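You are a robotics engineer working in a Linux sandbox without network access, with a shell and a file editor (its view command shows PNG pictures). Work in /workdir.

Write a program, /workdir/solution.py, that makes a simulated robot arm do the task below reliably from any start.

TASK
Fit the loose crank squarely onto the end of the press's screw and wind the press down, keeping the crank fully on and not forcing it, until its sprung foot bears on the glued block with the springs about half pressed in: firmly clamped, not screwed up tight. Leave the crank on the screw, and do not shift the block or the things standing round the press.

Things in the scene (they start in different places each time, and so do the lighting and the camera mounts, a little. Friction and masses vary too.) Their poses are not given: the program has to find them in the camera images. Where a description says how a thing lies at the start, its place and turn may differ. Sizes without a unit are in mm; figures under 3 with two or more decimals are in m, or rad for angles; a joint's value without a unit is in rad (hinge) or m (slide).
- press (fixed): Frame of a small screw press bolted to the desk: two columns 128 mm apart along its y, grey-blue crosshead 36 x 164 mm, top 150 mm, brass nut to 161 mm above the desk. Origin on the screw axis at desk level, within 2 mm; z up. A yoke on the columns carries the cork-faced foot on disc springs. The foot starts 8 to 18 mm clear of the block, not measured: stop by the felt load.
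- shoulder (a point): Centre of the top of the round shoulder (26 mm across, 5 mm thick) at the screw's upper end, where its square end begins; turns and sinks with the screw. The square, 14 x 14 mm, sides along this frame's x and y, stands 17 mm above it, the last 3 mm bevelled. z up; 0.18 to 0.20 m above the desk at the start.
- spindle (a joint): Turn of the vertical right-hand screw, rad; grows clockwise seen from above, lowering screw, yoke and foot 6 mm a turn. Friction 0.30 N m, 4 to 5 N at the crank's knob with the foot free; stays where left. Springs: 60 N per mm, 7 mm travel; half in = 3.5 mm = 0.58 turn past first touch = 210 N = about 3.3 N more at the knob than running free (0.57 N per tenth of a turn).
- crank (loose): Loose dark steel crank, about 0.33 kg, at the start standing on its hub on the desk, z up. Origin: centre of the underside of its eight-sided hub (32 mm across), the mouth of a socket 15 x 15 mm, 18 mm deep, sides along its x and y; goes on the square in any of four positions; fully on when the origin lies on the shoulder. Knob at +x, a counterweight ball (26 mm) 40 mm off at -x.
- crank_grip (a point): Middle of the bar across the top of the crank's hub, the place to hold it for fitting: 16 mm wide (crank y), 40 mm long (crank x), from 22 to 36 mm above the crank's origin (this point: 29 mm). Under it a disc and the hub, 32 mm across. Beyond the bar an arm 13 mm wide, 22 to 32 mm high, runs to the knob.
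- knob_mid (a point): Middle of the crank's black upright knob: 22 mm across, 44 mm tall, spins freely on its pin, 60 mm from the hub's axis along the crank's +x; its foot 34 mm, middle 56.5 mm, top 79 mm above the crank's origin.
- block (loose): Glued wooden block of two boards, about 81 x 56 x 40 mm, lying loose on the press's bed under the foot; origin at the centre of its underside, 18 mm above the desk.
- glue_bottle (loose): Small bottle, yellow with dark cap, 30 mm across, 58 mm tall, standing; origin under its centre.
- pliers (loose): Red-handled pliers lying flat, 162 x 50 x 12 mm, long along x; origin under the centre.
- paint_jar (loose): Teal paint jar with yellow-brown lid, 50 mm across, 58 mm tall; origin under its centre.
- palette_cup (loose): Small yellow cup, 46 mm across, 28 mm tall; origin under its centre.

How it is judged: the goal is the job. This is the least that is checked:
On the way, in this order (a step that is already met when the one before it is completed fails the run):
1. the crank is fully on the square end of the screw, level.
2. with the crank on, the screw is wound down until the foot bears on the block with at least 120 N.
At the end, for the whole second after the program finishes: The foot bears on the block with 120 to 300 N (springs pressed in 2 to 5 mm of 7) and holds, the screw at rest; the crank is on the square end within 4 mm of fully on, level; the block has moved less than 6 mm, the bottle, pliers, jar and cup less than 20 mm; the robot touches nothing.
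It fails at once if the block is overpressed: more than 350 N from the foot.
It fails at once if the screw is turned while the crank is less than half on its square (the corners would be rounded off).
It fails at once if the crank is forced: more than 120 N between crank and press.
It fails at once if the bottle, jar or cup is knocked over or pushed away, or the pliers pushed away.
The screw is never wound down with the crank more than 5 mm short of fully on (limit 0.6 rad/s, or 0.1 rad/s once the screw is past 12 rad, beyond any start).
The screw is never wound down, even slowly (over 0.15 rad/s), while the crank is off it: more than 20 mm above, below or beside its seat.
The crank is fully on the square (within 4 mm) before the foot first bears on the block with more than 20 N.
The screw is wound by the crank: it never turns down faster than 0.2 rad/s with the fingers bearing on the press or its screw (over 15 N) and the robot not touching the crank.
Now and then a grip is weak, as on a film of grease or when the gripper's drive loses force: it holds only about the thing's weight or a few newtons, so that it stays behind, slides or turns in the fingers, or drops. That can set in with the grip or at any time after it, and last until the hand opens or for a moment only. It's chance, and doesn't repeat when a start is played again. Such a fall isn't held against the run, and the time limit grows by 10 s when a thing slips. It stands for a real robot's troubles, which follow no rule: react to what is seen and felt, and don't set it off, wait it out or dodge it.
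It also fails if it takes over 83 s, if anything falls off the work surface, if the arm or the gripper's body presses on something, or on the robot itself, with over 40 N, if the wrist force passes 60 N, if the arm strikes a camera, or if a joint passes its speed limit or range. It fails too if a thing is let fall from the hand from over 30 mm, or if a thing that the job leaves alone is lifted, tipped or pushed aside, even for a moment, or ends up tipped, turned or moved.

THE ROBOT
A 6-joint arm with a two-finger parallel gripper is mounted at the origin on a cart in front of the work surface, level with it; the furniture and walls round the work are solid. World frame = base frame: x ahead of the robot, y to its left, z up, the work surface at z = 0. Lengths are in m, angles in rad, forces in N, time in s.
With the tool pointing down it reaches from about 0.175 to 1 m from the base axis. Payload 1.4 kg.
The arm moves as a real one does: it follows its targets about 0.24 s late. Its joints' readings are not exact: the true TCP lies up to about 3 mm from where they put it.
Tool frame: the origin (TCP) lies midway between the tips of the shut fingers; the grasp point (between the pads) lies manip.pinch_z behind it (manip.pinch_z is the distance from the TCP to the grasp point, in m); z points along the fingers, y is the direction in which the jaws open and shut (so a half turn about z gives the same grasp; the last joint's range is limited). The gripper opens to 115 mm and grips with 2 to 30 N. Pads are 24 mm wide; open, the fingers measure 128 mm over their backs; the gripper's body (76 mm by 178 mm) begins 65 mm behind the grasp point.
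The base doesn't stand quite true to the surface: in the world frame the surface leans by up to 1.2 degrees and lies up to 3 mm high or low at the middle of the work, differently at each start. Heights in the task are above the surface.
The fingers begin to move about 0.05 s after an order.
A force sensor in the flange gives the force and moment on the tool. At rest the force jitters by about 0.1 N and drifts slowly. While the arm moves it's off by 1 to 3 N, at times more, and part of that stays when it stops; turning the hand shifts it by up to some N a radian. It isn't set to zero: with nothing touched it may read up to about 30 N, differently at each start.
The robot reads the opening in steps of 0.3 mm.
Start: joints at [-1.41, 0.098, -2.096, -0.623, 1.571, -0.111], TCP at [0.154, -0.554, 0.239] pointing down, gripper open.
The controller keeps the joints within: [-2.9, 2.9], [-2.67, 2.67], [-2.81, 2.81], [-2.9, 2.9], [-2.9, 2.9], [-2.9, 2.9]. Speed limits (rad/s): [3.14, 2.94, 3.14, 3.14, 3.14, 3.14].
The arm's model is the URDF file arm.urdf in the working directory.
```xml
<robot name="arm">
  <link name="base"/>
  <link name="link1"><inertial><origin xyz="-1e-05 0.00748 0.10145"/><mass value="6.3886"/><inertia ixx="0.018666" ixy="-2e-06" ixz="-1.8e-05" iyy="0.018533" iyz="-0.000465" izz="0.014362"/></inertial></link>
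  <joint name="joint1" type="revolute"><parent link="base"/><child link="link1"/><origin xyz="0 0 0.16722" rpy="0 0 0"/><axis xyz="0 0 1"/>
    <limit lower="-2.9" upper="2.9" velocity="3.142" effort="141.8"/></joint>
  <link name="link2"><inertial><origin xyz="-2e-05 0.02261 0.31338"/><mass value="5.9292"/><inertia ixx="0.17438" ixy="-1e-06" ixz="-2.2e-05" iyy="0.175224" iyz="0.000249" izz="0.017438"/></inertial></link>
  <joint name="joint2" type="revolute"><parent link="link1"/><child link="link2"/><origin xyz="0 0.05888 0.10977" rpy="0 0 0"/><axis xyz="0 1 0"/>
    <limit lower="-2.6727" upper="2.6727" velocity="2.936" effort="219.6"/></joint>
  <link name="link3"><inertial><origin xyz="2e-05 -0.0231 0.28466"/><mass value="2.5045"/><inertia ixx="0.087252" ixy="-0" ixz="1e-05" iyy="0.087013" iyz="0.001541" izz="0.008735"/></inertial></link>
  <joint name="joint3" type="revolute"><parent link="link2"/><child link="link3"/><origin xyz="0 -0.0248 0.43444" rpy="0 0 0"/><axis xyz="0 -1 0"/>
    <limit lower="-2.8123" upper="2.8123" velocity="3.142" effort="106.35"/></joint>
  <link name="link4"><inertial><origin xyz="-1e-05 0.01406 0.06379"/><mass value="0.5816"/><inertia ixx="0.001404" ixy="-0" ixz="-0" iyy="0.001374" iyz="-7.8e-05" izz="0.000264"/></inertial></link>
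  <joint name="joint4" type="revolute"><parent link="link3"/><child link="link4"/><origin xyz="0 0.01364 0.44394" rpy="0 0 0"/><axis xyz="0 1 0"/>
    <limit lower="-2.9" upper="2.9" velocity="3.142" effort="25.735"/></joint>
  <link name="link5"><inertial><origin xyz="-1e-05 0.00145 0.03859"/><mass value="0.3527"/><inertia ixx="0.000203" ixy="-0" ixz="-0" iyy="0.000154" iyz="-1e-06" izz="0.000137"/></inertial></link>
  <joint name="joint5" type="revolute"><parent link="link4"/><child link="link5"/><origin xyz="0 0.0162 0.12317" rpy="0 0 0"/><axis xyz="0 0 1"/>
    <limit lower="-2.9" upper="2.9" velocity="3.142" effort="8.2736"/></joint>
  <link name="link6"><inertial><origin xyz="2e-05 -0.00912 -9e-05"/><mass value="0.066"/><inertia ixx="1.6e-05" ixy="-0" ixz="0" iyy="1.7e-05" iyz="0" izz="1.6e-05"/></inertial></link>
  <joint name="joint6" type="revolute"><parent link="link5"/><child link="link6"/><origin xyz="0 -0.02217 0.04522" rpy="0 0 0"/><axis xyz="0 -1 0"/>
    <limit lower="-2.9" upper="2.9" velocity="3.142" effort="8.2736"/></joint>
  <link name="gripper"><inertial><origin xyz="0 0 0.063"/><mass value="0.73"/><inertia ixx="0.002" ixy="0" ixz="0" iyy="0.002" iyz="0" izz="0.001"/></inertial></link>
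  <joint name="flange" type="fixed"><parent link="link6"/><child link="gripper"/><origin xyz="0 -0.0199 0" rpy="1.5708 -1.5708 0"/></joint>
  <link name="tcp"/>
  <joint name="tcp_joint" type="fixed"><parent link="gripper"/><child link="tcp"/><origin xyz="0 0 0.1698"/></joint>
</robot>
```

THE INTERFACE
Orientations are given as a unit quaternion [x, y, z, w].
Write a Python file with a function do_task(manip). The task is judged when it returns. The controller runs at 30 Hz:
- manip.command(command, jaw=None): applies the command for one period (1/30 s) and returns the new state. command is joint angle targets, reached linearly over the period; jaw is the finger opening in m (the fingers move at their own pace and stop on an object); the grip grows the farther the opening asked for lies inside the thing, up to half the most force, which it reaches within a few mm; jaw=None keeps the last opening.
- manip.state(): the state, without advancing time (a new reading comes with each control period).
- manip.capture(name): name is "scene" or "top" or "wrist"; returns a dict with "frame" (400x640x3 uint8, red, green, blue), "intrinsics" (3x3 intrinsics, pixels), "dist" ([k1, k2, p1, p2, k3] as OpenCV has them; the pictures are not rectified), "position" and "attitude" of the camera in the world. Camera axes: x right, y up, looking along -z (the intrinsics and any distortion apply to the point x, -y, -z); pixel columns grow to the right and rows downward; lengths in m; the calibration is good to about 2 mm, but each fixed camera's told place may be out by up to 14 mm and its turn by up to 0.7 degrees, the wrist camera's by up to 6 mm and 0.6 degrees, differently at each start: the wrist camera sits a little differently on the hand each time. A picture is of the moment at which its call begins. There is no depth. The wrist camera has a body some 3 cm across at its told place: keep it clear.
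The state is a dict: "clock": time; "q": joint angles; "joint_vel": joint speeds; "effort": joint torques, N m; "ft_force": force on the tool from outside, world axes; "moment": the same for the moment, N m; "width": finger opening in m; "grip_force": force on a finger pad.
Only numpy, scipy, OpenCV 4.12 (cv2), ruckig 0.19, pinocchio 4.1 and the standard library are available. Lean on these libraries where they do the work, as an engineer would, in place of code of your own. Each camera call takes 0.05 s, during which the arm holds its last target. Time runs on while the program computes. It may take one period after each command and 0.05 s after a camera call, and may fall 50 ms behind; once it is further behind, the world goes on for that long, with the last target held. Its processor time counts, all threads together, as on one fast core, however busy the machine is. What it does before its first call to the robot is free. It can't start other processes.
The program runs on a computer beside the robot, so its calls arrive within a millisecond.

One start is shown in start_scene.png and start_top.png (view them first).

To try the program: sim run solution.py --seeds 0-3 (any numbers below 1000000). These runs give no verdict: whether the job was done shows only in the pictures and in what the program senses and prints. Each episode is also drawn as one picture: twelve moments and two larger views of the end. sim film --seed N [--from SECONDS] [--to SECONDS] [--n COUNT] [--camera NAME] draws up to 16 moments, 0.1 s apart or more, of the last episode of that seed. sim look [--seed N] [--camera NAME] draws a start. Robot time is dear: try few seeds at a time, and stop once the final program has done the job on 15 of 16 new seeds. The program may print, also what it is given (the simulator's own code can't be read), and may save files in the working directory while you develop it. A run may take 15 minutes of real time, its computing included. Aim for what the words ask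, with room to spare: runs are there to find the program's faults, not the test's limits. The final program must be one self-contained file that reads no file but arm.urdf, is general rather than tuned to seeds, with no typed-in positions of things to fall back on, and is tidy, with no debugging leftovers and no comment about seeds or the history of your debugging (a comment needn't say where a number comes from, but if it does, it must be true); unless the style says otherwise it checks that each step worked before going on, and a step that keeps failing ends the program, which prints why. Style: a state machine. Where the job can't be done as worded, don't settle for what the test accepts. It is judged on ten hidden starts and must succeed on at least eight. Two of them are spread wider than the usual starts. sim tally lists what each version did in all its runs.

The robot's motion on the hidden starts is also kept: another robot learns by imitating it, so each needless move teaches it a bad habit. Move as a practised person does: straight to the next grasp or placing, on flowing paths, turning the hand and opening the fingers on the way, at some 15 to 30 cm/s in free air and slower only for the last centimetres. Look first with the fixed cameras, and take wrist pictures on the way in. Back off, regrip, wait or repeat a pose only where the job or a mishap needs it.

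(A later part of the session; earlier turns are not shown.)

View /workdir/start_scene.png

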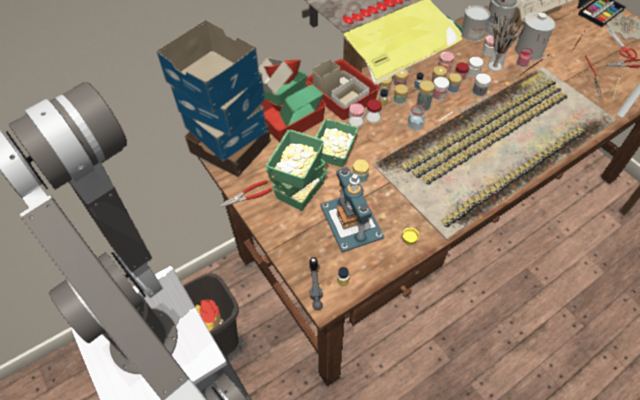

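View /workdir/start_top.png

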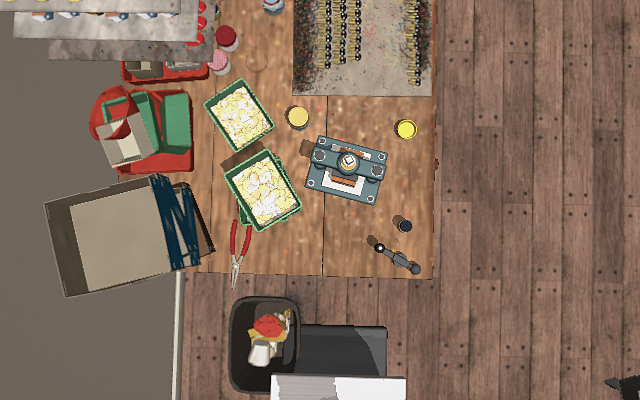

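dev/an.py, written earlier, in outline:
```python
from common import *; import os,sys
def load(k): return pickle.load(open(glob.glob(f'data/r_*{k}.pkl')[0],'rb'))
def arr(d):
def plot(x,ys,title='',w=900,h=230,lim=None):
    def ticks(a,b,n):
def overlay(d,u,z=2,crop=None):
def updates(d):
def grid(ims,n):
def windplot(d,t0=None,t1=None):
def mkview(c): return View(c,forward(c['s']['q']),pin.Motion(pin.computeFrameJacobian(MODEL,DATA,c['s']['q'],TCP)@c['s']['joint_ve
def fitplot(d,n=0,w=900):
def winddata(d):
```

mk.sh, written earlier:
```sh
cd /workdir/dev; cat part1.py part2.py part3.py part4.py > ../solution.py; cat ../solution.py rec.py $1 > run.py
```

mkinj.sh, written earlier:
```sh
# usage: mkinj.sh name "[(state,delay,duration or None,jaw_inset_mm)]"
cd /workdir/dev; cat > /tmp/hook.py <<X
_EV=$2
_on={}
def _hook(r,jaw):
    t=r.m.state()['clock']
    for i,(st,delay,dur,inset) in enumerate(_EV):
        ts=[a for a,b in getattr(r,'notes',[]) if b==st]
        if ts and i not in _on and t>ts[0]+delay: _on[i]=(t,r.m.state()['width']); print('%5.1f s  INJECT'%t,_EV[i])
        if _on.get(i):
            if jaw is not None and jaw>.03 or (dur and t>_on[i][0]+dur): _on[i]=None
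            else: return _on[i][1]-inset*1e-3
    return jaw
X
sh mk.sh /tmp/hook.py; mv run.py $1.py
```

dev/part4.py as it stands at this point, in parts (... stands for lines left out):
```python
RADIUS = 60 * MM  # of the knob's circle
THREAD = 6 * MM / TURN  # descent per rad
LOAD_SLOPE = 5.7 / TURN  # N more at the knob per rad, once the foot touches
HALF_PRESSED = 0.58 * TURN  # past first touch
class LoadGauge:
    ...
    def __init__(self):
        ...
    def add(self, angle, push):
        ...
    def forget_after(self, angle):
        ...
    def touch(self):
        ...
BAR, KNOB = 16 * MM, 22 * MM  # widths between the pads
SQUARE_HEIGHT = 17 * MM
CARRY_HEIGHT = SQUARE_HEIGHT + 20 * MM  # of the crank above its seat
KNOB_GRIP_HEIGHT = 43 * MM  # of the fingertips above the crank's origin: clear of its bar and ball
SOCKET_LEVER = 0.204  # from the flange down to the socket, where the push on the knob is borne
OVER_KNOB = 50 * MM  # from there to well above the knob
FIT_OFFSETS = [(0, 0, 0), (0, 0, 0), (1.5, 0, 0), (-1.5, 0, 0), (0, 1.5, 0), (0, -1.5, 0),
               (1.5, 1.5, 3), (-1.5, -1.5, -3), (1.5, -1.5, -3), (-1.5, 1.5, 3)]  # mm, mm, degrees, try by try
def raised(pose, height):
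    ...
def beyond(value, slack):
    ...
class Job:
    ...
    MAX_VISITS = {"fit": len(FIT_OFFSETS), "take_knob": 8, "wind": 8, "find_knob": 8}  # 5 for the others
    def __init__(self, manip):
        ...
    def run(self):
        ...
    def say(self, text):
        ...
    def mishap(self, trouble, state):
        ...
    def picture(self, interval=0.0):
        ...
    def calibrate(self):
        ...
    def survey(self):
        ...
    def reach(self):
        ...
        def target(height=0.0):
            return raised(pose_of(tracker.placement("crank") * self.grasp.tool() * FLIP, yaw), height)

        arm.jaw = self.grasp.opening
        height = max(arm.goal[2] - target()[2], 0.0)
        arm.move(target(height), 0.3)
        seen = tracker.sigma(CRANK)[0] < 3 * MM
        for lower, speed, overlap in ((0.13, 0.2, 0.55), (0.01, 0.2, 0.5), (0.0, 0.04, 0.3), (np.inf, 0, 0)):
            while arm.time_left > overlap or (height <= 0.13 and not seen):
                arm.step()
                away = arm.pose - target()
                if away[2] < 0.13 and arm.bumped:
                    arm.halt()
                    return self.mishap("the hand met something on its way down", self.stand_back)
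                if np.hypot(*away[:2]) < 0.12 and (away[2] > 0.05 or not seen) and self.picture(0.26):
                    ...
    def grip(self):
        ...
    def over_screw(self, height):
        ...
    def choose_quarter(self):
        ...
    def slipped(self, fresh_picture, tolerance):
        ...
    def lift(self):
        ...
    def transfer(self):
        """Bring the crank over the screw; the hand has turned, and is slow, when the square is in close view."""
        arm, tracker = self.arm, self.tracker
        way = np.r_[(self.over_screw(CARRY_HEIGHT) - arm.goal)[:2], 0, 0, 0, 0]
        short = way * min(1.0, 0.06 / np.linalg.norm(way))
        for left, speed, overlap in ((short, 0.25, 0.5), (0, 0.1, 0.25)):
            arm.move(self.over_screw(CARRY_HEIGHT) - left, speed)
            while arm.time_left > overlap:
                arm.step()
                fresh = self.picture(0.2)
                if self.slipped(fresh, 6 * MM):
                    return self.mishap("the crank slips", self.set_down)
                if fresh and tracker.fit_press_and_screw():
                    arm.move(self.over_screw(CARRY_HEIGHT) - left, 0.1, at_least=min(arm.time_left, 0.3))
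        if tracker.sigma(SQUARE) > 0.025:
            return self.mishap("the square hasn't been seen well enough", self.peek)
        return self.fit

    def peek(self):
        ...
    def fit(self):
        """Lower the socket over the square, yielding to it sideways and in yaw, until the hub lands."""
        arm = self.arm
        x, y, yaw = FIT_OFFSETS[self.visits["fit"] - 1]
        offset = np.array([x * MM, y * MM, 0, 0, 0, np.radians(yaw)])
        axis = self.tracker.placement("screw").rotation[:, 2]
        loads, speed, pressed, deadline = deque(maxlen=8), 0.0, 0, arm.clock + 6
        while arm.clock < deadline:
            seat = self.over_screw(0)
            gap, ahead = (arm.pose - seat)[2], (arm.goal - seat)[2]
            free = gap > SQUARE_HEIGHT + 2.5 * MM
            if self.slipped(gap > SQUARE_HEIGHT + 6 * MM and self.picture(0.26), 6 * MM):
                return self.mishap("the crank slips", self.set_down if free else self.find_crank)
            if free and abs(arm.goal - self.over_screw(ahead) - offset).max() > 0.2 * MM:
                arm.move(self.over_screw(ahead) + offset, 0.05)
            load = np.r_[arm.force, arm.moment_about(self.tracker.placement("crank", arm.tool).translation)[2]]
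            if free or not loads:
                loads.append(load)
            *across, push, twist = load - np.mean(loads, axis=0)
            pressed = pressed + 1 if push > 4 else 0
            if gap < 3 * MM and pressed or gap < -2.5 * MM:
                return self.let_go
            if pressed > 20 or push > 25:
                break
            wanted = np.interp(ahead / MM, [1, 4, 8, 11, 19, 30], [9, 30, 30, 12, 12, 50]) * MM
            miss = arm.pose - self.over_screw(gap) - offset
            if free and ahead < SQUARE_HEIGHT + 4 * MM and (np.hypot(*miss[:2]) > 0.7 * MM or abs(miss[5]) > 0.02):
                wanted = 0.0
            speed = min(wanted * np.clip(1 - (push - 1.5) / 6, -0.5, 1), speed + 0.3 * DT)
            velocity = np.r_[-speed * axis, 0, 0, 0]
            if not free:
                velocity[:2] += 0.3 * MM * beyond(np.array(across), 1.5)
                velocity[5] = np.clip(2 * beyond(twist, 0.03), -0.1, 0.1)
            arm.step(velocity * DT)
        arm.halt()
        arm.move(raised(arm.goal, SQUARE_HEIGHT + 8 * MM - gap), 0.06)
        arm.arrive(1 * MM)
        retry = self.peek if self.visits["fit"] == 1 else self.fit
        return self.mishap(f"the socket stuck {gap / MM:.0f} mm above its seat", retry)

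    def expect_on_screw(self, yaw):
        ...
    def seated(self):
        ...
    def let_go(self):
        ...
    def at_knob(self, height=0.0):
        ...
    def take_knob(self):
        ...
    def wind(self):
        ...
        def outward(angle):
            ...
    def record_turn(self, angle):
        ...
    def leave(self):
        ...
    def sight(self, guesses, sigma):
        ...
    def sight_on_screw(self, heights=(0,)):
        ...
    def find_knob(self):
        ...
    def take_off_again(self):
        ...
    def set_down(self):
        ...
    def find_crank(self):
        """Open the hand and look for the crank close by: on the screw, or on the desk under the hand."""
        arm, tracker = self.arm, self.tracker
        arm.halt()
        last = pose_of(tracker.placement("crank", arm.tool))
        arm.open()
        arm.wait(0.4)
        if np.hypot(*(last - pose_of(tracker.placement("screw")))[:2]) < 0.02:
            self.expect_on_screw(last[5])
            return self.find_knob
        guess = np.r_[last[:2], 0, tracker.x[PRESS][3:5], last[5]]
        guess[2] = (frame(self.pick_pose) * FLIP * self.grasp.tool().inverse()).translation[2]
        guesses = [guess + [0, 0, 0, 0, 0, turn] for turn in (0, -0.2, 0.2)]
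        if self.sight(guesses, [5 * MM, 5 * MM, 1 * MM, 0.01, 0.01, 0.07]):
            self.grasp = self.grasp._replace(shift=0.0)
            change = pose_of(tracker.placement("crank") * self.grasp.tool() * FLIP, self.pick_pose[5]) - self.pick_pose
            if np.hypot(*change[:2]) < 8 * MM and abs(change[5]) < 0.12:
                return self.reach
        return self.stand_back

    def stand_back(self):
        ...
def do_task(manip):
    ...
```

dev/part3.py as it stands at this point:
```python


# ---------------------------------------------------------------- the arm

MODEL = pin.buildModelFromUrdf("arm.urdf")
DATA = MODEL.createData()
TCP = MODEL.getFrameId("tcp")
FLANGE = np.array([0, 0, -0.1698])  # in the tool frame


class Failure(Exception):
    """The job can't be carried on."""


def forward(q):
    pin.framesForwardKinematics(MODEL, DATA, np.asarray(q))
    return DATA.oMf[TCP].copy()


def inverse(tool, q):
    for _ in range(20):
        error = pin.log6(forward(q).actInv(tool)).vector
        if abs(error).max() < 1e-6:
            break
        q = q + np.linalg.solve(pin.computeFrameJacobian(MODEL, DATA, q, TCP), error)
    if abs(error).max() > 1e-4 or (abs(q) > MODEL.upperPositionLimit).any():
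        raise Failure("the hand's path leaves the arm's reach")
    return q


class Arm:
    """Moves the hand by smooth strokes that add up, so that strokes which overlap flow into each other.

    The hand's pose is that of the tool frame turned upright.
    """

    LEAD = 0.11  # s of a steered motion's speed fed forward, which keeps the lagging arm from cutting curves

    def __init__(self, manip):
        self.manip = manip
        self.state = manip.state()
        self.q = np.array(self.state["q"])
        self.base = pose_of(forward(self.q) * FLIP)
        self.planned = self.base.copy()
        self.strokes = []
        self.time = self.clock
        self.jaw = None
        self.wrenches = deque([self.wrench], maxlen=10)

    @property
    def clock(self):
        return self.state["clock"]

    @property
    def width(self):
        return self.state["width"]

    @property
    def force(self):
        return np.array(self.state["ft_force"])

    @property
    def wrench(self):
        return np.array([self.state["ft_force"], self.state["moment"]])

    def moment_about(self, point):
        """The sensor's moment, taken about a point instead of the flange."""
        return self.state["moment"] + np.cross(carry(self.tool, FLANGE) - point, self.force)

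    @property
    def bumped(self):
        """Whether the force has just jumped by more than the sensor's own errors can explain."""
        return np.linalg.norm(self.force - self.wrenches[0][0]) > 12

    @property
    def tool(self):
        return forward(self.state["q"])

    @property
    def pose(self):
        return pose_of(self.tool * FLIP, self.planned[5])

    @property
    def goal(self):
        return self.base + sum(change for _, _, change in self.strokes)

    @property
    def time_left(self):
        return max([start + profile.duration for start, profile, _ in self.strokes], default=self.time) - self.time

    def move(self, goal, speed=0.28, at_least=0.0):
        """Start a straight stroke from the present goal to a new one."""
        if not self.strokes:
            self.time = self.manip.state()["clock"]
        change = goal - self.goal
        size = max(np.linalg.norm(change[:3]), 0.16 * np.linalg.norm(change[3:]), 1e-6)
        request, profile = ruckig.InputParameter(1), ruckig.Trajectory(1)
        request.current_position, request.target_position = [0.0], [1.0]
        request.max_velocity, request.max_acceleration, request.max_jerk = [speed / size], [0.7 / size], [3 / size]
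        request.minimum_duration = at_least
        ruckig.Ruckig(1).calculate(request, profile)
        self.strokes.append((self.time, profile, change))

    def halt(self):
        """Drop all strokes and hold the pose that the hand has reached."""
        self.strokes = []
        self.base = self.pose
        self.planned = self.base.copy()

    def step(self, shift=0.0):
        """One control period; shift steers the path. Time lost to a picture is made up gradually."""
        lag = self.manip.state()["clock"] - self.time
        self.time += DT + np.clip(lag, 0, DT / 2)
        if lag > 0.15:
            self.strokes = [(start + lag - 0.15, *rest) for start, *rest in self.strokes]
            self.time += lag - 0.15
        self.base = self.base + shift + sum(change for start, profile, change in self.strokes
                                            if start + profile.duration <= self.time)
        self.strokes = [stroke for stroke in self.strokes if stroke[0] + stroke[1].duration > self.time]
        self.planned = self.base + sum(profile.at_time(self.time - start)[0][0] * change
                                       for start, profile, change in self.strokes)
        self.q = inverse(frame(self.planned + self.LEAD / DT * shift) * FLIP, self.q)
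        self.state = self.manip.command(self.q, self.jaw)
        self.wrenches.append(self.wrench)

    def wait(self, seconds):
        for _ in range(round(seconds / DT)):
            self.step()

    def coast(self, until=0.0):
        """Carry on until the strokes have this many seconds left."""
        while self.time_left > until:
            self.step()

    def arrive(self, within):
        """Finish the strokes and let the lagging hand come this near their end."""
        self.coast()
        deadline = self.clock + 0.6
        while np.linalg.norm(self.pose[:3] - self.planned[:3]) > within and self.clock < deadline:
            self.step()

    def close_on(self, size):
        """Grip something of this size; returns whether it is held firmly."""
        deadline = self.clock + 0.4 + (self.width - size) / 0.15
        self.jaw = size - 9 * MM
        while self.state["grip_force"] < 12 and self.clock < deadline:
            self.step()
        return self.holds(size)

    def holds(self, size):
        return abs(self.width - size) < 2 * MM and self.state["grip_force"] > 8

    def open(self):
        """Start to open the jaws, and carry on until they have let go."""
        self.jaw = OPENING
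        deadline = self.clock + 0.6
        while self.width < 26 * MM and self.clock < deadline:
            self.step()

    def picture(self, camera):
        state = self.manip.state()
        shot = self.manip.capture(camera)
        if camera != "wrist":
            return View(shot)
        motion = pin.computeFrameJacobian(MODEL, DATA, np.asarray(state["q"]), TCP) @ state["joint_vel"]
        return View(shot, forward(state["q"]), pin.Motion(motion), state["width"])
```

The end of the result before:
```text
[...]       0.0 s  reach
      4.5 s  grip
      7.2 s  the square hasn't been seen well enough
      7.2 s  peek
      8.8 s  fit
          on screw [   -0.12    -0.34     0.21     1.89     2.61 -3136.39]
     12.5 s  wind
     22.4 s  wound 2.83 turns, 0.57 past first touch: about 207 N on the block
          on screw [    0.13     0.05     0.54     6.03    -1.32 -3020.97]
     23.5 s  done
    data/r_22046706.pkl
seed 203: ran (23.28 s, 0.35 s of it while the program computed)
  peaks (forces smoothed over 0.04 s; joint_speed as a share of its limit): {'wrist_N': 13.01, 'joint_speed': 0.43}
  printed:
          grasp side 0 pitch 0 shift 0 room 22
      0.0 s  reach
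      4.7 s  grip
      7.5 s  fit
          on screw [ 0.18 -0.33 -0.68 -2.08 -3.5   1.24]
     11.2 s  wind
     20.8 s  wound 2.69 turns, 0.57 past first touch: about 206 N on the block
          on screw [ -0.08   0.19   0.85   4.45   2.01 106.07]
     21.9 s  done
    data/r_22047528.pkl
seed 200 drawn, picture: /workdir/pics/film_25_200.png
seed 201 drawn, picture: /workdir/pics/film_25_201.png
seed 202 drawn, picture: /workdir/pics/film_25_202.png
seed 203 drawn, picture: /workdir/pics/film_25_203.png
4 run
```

```bash
cd /workdir/dev; cat > t25.py <<'X'
from an import *
d=load('22046706')
U=[u for u in d['upd'] if 'screw' in u['things']]
for u in U: print('%.2f'%d['pics'][u['pic']]['s']['clock'],u['support'],'%.1f +- %.2f'%(np.degrees(u['x'][13]),np.degrees(u['cov'][13,13]**.5)))
ims=[overlay(d,u,1) for u in U if 5.6<d['pics'][u['pic']]['s']['clock']<9][:9]
grid(ims,3); a=cv2.imread('/tmp/m.png')
b=np.hstack([fitplot(load('22048480'),w=960),fitplot(load('22046797'),w=960)])
cv2.imwrite('/tmp/m.png',np.vstack([a,b]))
X
python3 t25.py
```

View /tmp/m.png

```text
2.60 {'screw': 0.0} 60.0 +- 6.88
2.88 {'screw': 0.0} 60.0 +- 6.88
3.17 {'screw': 0.0} 60.0 +- 6.88
3.45 {'screw': 0.0} 60.0 +- 6.88
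3.73 {'screw': 0.0} 60.0 +- 6.88
5.92 {'screw': 0.0} 60.0 +- 6.88
6.13 {'screw': 0.0} 60.0 +- 6.88
6.35 {'screw': 0.0} 60.0 +- 6.88
6.57 {'screw': np.float64(0.8524590163934426)} 61.5 +- 3.26
6.78 {'screw': np.float64(0.9436619718309859)} 61.8 +- 2.25
7.00 {'screw': np.float64(0.7419354838709677)} 61.1 +- 1.71
7.22 {'screw': np.float64(0.7954545454545454)} 61.2 +- 1.54
8.10 {'screw': np.float64(0.8174603174603174)} 60.7 +- 1.39
8.32 {'screw': np.float64(0.7936507936507936)} 60.7 +- 1.01
8.53 {'screw': np.float64(0.776)} 60.7 +- 0.83
8.75 {'screw': np.float64(0.8188976377952756)} 60.6 +- 0.73
```

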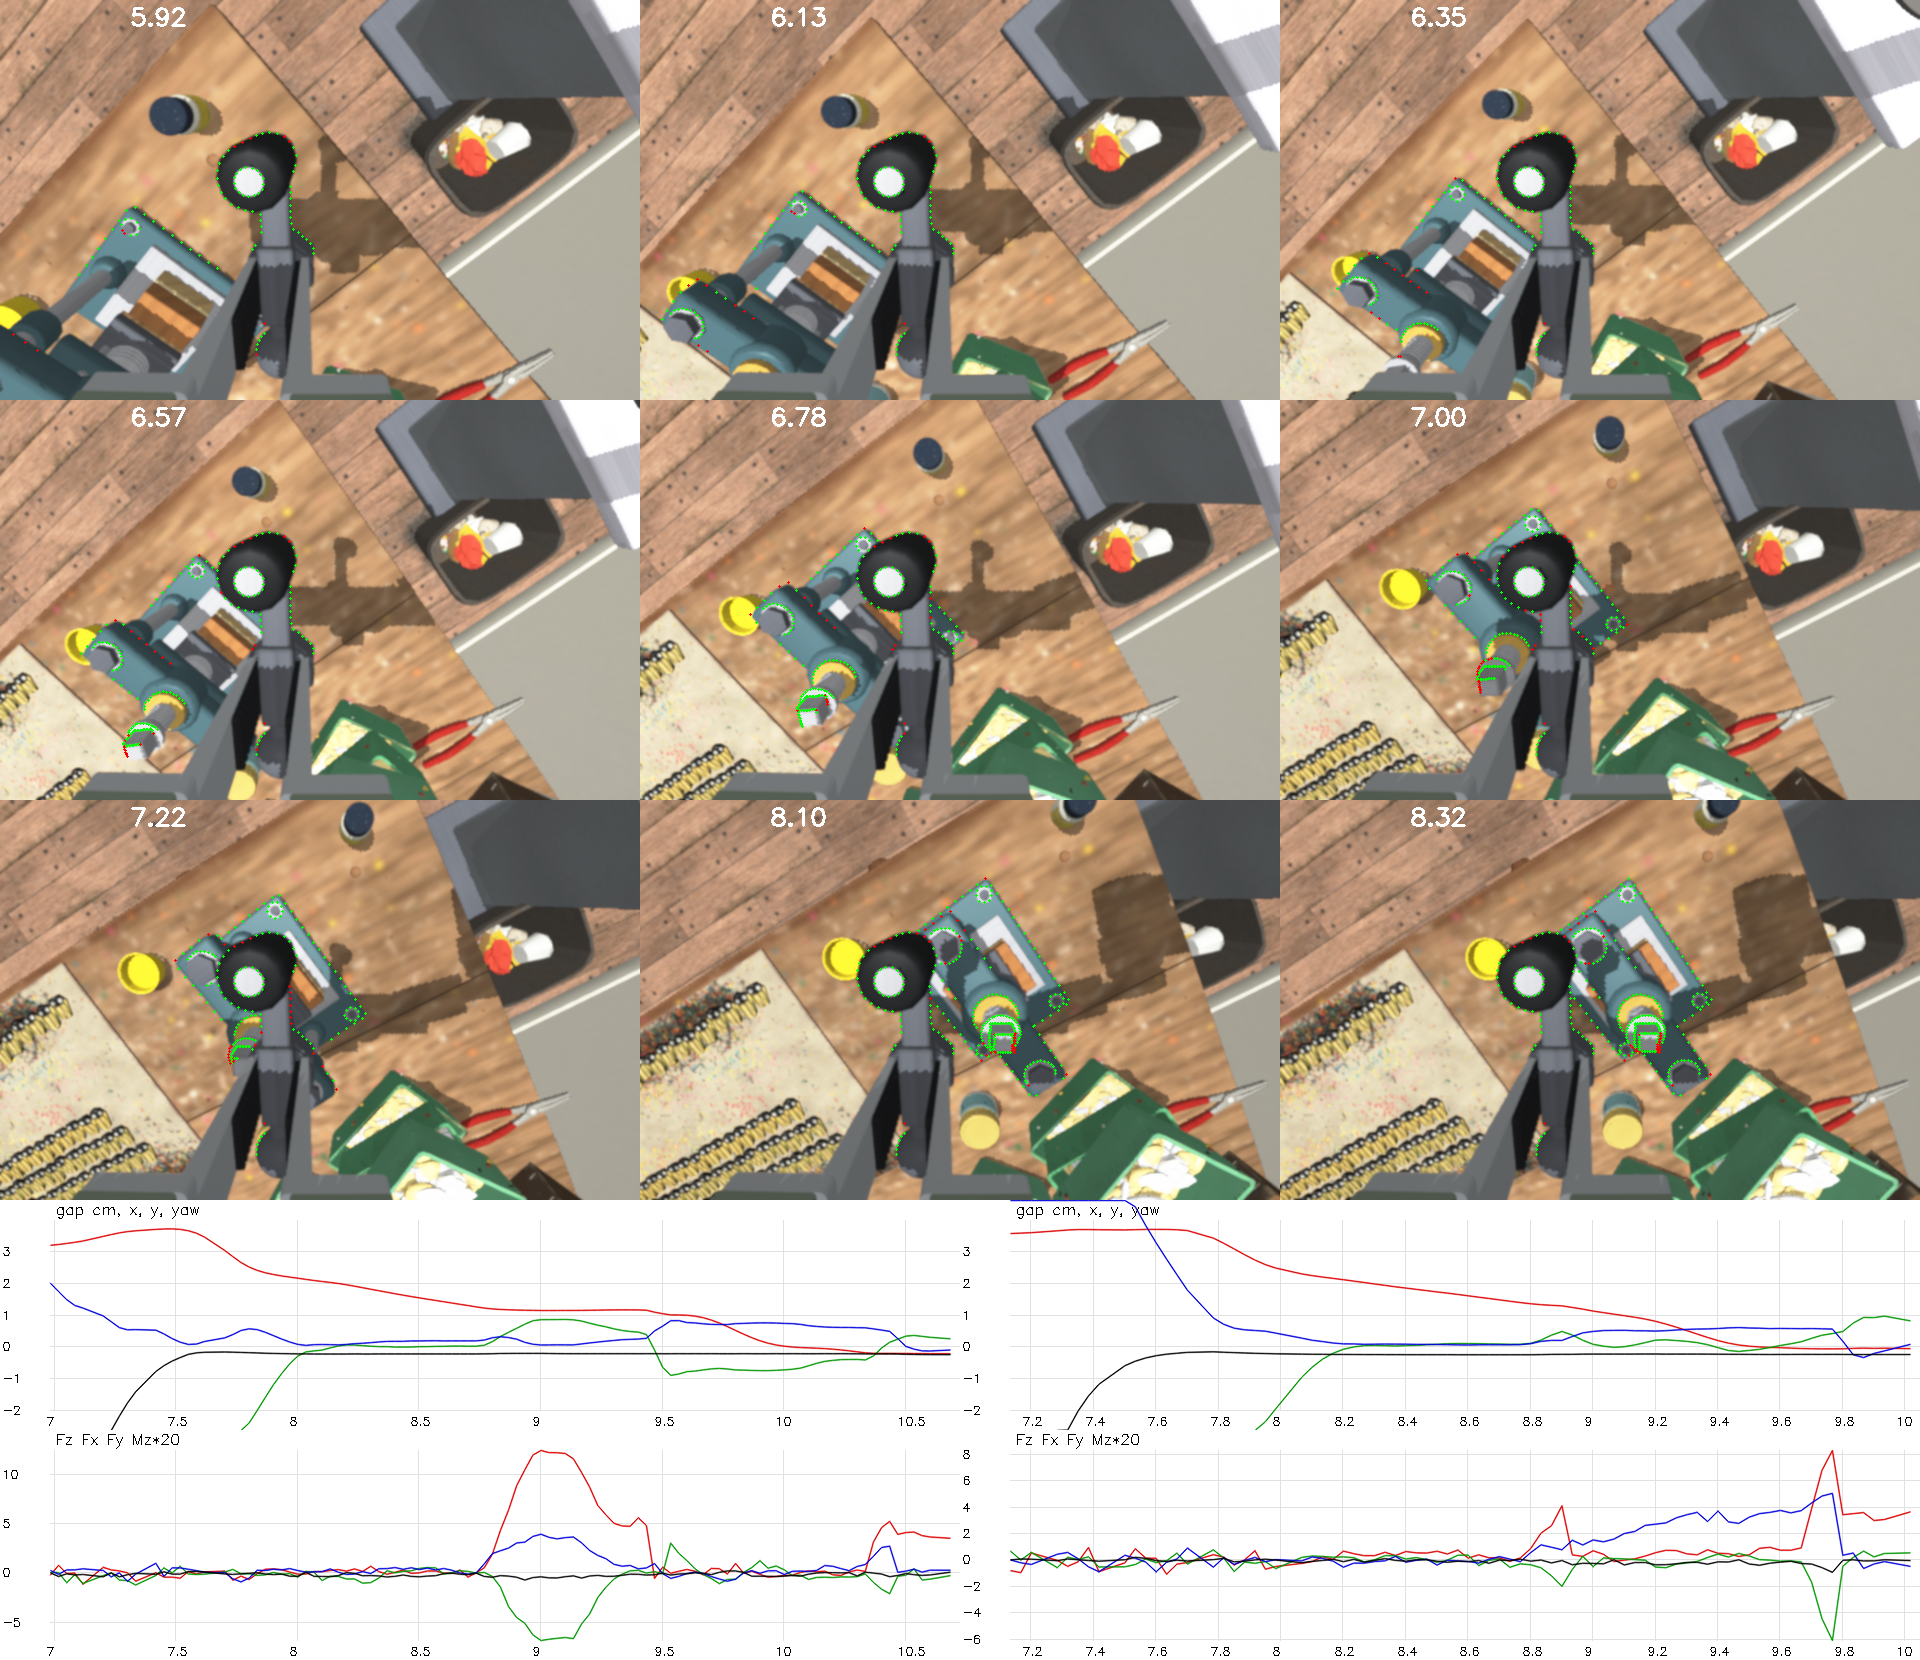

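```bash
cd /workdir/dev; sed -i 's/tracker.sigma(SQUARE) > 0.025/tracker.sigma(SQUARE) > 0.04/; s/if pressed > 20 or push > 25/if pressed > 30 or push > 25/' part4.py
sh mkinj.sh ie "[('wind',8.3,.4,-1)]"; cat >> ie.py <<'X'
def _seated(r,v):
    r.ns=getattr(r,'ns',0)+1
    return v and r.ns>3
X
sh mkinj.sh if "[('lift',0.45,.6,-1),('wind',0.6,.4,-1)]"; sh mk.sh; cd ..; sim run dev/ie.py --seeds 203; sim run dev/if.py --seeds 201
```

```text
seed 203: ran (33.67 s, 0.43 s of it while the program computed)
  peaks (forces smoothed over 0.04 s; joint_speed as a share of its limit): {'wrist_N': 10.12, 'joint_speed': 0.43}
  printed:
          grasp side 0 pitch 0 shift 0 room 22
      0.0 s  reach
      4.7 s  grip
      5.6 s  the crank has shifted in the fingers
      5.6 s  the crank slips
      5.6 s  set_down
      5.7 s  find_crank
      6.3 s  reach
      7.2 s  grip
     10.0 s  fit
          on screw [ 0.1  -0.29 -0.6  -1.12 -3.68  2.88]
     13.1 s  the crank isn't seen fully on the square
     13.1 s  find_knob
          on screw [ 0.04 -0.65  0.09  1.78 -3.45 11.69]
          on screw [ 0.12 -0.49  0.28 -0.24 -2.24  5.18]
     14.2 s  the crank isn't fully on
     14.2 s  take_off_again
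     14.2 s  reach
     15.8 s  grip
     16.6 s  the crank has shifted in the fingers
     16.7 s  fit
     16.9 s  the crank has shifted in the fingers
          on screw [ 0.01 -0.25 -0.34  0.15 -4.44  1.77]
     20.3 s  wind
     28.6 s  INJECT ('wind', 8.3, 0.4, -1)
     28.7 s  the knob slips
     28.7 s  find_knob
          on screw [ 0.13  0.1   1.18  2.02 -5.23 -8.92]
          on screw [ 0.13  0.1   1.18  2.02 -5.23 -8.92]
     29.6 s  wind
     31.2 s  wound 2.71 turns, 0.57 past first touch: about 206 N on the block
          on screw [  0.23   0.22   1.03   7.39  -0.11 150.72]
     32.3 s  done
    data/r_22080848.pkl
seed 203 drawn, picture: /workdir/pics/film_26_203.png
1 run
seed 201: stopped at 5.72 s: the force at the wrist passed 60 N (5.72 s, 0.38 s of it while the program computed)
  peaks (forces smoothed over 0.04 s; joint_speed as a share of its limit): {'wrist_N': 60.56, 'joint_speed': 0.47}
  printed:
          grasp side 0 pitch 0 shift 0 room 41
      0.0 s  reach
      4.5 s  grip
      5.2 s  INJECT ('lift', 0.45, 0.6, -1)
      5.3 s  the crank slips
      5.3 s  set_down
      5.6 s  find_crank
    data/r_22082477.pkl
seed 201 drawn, picture: /workdir/pics/film_27_201.png
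1 run
```

```bash
cd /workdir; sim film --seed 201 --from 4.9 --to 5.72 --n 9; cd dev; cat > t26.py <<'X'
from an import *
d=load('22082477'); A=arr(d); t=A['clock']
for i in np.where(t>4.7)[0]: print('%.2f'%t[i],(A['p'][i,:3]*1e3).round(1),(A['pc'][i,2]*1e3).round(1),A['ft_force'][i]-A['ft_force'][np.searchsorted(t,4.4)],round(A['width'][i]*1e3,1),round(A['grip_force'][i],1),d['log'][i]['jaw'])
X
python3 t26.py; ls -t ../pics | head -2
```

```text
picture: /workdir/pics/part_2_201.png
4.72 [434.6 -56.9  20.5] 19.5 [ 0.28 -0.08 -0.15] 17.5 0.0 0.006999999999999999
4.76 [434.7 -56.9  20.5] 19.5 [-0.82 -0.4   2.05] 15.8 15.0 0.006999999999999999
4.84 [434.9 -56.9  20.5] 19.5 [-1.71  0.15  5.48] 15.8 15.0 0.006999999999999999
4.88 [434.9 -56.9  20.5] 19.7 [-2.11  0.25  6.07] 15.8 15.0 0.006999999999999999
4.91 [435.  -56.9  20.5] 20.0 [-1.86  0.02  6.34] 15.8 15.0 0.006999999999999999
4.94 [435.  -56.9  20.5] 20.7 [-1.61  0.16  6.17] 15.8 15.0 0.006999999999999999
4.97 [435.  -57.   20.5] 21.8 [-1.66 -0.18  5.94] 15.8 15.0 0.006999999999999999
5.01 [435.  -56.9  20.5] 23.5 [-2.05  0.14  5.8 ] 15.8 15.0 0.006999999999999999
5.04 [435.  -57.   20.5] 25.9 [-1.16  0.18  4.33] 15.8 15.0 0.006999999999999999
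5.12 [434.3 -56.7  20.5] 30.8 [ 0.75 -0.33 -3.71] 15.8 15.0 0.006999999999999999
5.16 [433.8 -56.6  20.9] 37.6 [ 0.22 -0.41 -3.8 ] 15.8 15.0 0.006999999999999999
5.19 [433.6 -56.5  21.6] 46.0 [ 0.06 -0.53 -4.2 ] 15.8 15.0 0.006999999999999999
5.22 [433.4 -56.5  22.9] 52.5 [ 0.33 -0.03 -4.33] 15.8 15.0 0.006999999999999999
5.26 [433.1 -56.4  24.7] 59.6 [-0.22 -0.05 -4.6 ] 15.8 15.0 0.016785
5.29 [432.7 -56.3  27.5] 67.2 [-0.81  0.14 -1.29] 16.1 0.0 0.016785
5.33 [432.7 -56.3  31.4] 27.5 [ 0.    0.95 -0.77] 16.4 0.0 0.016785
5.36 [433.  -56.4  36.3] 27.5 [ 0.08  0.01 -1.24] 16.6 0.0 0.016785
5.39 [434.3 -56.7  41.7] 27.5 [-0.24 -0.62  0.15] 16.6 0.0 0.016785
5.42 [436.6 -57.4  45.8] 27.3 [ 0.63 -0.32  2.34] 16.6 0.0 0.016785
5.46 [438.1 -57.8  47. ] 27.0 [ 1.31 -0.32  1.32] 16.6 0.0 0.016785
5.49 [438.3 -57.9  45.6] 26.3 [0.48 0.23 1.02] 16.6 0.0 0.016785
5.53 [437.4 -57.6  42.1] 25.5 [ 0.85 -0.42  0.31] 16.6 0.0 0.016785
5.56 [435.9 -57.2  37.7] 24.5 [ 0.36 -0.82 -0.42] 16.6 0.0 0.016785
5.59 [434.3 -56.8  33.5] 23.5 [-0.44 -1.02 -1.09] 16.6 0.0 0.016785
5.62 [435.2 -57.   31.7] 22.5 [-13.69  -0.12  62.01] 16.9 30.8 0.016785
5.66 [437.8 -58.   31.8] 31.7 [-10.87  -1.7   55.58] 16.9 27.6 0.04
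5.69 [439.6 -57.9  31.3] 31.7 [-6.92  5.73 56.27] 17.5 27.8 0.04
part_2_201.png
film_27_201.png
```

View /workdir/pics/part_2_201.png

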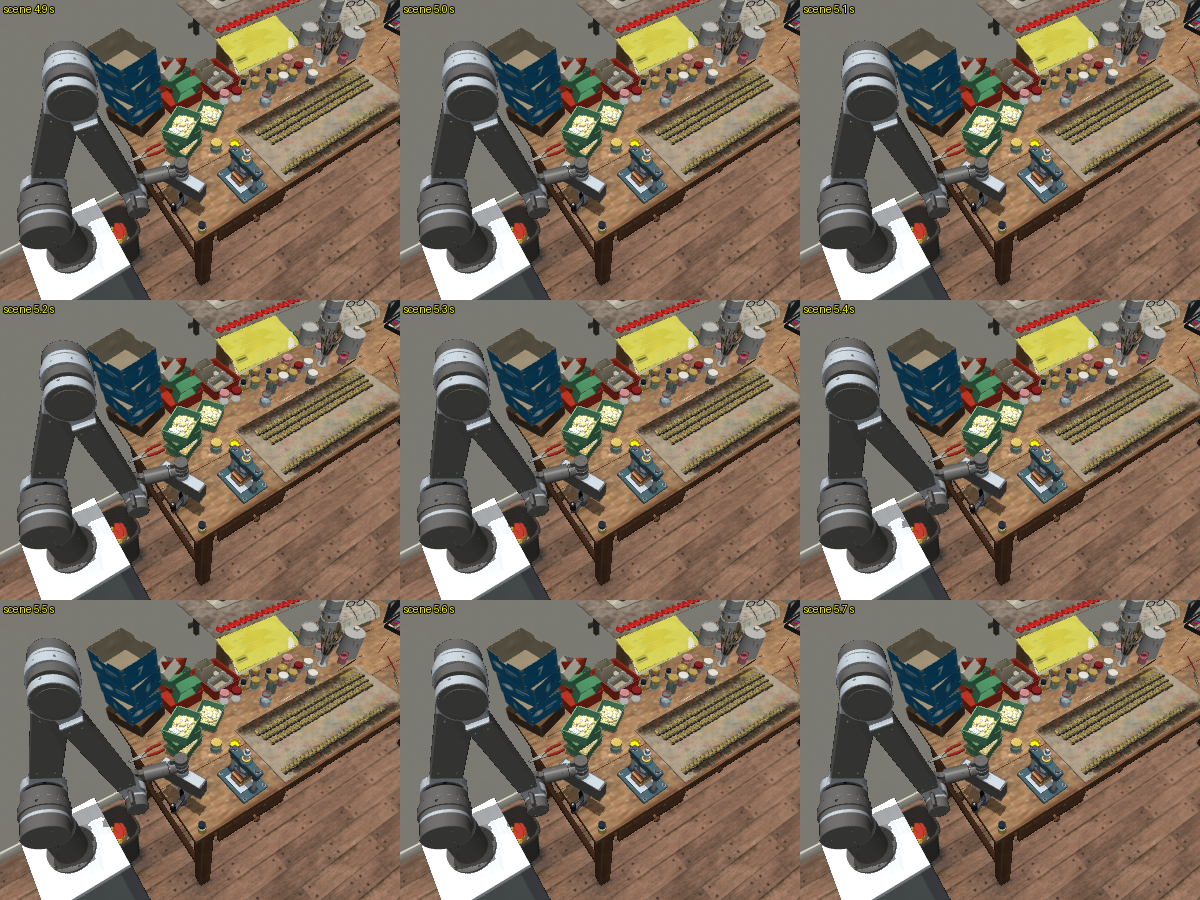

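```bash
cd /workdir/dev; cat > sub.py <<'X'
def sub(f,pairs):
    s=open(f).read()
    for a,b in pairs:
        assert s.count(a)==1,(f,a,s.count(a))
        s=s.replace(a,b)
    open(f,'w').write(s)
X
python3 - <<'X'
from sub import sub
sub('part3.py',[('''    def halt(self):
        """Drop all strokes and hold the pose that the hand has reached."""
        self.strokes = []
        self.base = self.pose
        self.planned = self.base.copy()
''','''    def halt(self, run_on=0.0):
        """Drop all strokes and hold the pose that the hand has reached, plus a share of its lag.

        A hand in free flight needs that share to come to rest without swinging back.
        """
        self.strokes = []
        self.base = self.pose + run_on * (self.planned - self.pose)
        self.planned = self.base.copy()
''')])
sub('part4.py',[('''        arm.halt()
        legs = ((raised(self.pick_pose, max(arm.goal[2] - self.pick_pose[2], 0)), 0.25, 0.35),
                (raised(self.pick_pose, min(arm.goal[2] - self.pick_pose[2], 12 * MM)), 0.2, 0.2),
                (self.pick_pose, 0.03, 0.0))
        for pose, speed, overlap in legs:
            arm.move(pose, speed)
            while arm.time_left > overlap:
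                arm.step()
                if arm.width < BAR - 3 * MM or arm.bumped:
                    return self.find_crank
''','''        arm.halt(run_on=0.7)
        aloft = max(arm.goal[2] - self.pick_pose[2], 0)
        for height, speed, overlap in ((aloft, 0.25, 0.35), (min(aloft, 20 * MM), 0.2, 0.2), (0, 0.035, 0)):
            arm.move(raised(self.pick_pose, height), speed)
            while arm.time_left > overlap:
                if arm.width < BAR - 3 * MM or arm.bumped:
                    arm.halt(run_on=0.0 if arm.bumped else 0.7)
                    return self.find_crank
                arm.step()
'''),
('''        arm.halt()
        last = pose_of(''','''        last = pose_of('''),
('''                return self.mishap("the crank slips", self.set_down if free else self.find_crank)
''','''                arm.halt()
                return self.mishap("the crank slips", self.set_down if free else self.find_crank)
''')])
X
sh mkinj.sh if "[('lift',0.45,.6,-1),('wind',0.6,.4,-1)]"; sh mkinj.sh ig "[('lift',0.6,.07,-1)]"; sh mk.sh; cd ..; sim run dev/if.py --seeds 201; sim run dev/ig.py --seeds 202
```

```text
seed 201: ran (27.65 s, 0.47 s of it while the program computed)
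  peaks (forces smoothed over 0.04 s; joint_speed as a share of its limit): {'wrist_N': 12.05, 'joint_speed': 0.47}
  printed:
          grasp side 0 pitch 0 shift 0 room 41
      0.0 s  reach
      4.5 s  grip
      5.3 s  INJECT ('lift', 0.45, 0.6, -1)
      5.3 s  the crank slips
      5.3 s  set_down
      6.0 s  find_crank
      6.7 s  reach
      7.5 s  grip
     10.5 s  fit
          on screw [    0.28    -0.04    -0.18    -3.66     0.37 -1573.26]
     14.0 s  wind
     14.7 s  INJECT ('wind', 0.6, 0.4, -1)
     14.7 s  the knob slips
     14.7 s  find_knob
          on screw [   -0.01     0.15     0.84    -3.04     2.29 -1600.88]
          on screw [   -0.01     0.15     0.84    -3.04     2.29 -1600.88]
     15.6 s  wind
     25.1 s  wound 2.86 turns, 0.58 past first touch: about 207 N on the block
          on screw [    0.61     0.29    -0.25     0.88    -1.55 -1470.03]
     26.2 s  done
    data/r_22093218.pkl
seed 201 drawn, picture: /workdir/pics/film_28_201.png
1 run
seed 202: ran (11.44 s, 1.59 s of it while the program computed)
  peaks (forces smoothed over 0.04 s; joint_speed as a share of its limit): {'wrist_N': 6.59, 'joint_speed': 0.39}
  printed:
          grasp side 0 pitch 0 shift 0 room 41
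      0.0 s  reach
      4.5 s  grip
      5.4 s  INJECT ('lift', 0.6, 0.07, -1)
      5.5 s  the crank slips
      5.5 s  set_down
      5.6 s  find_crank
      6.3 s  stand_back
      8.8 s  the top camera doesn't show the crank standing on its hub
      8.8 s  the top camera doesn't show the crank standing on its hub
      8.8 s  the top camera doesn't show the crank standing on its hub
      8.8 s  the top camera doesn't show the crank standing on its hub
    Stopped: step 'survey' keeps failing: the top camera doesn't show the crank standing on its hub
    data/r_22095739.pkl
seed 202 drawn, picture: /workdir/pics/film_29_202.png
1 run
```

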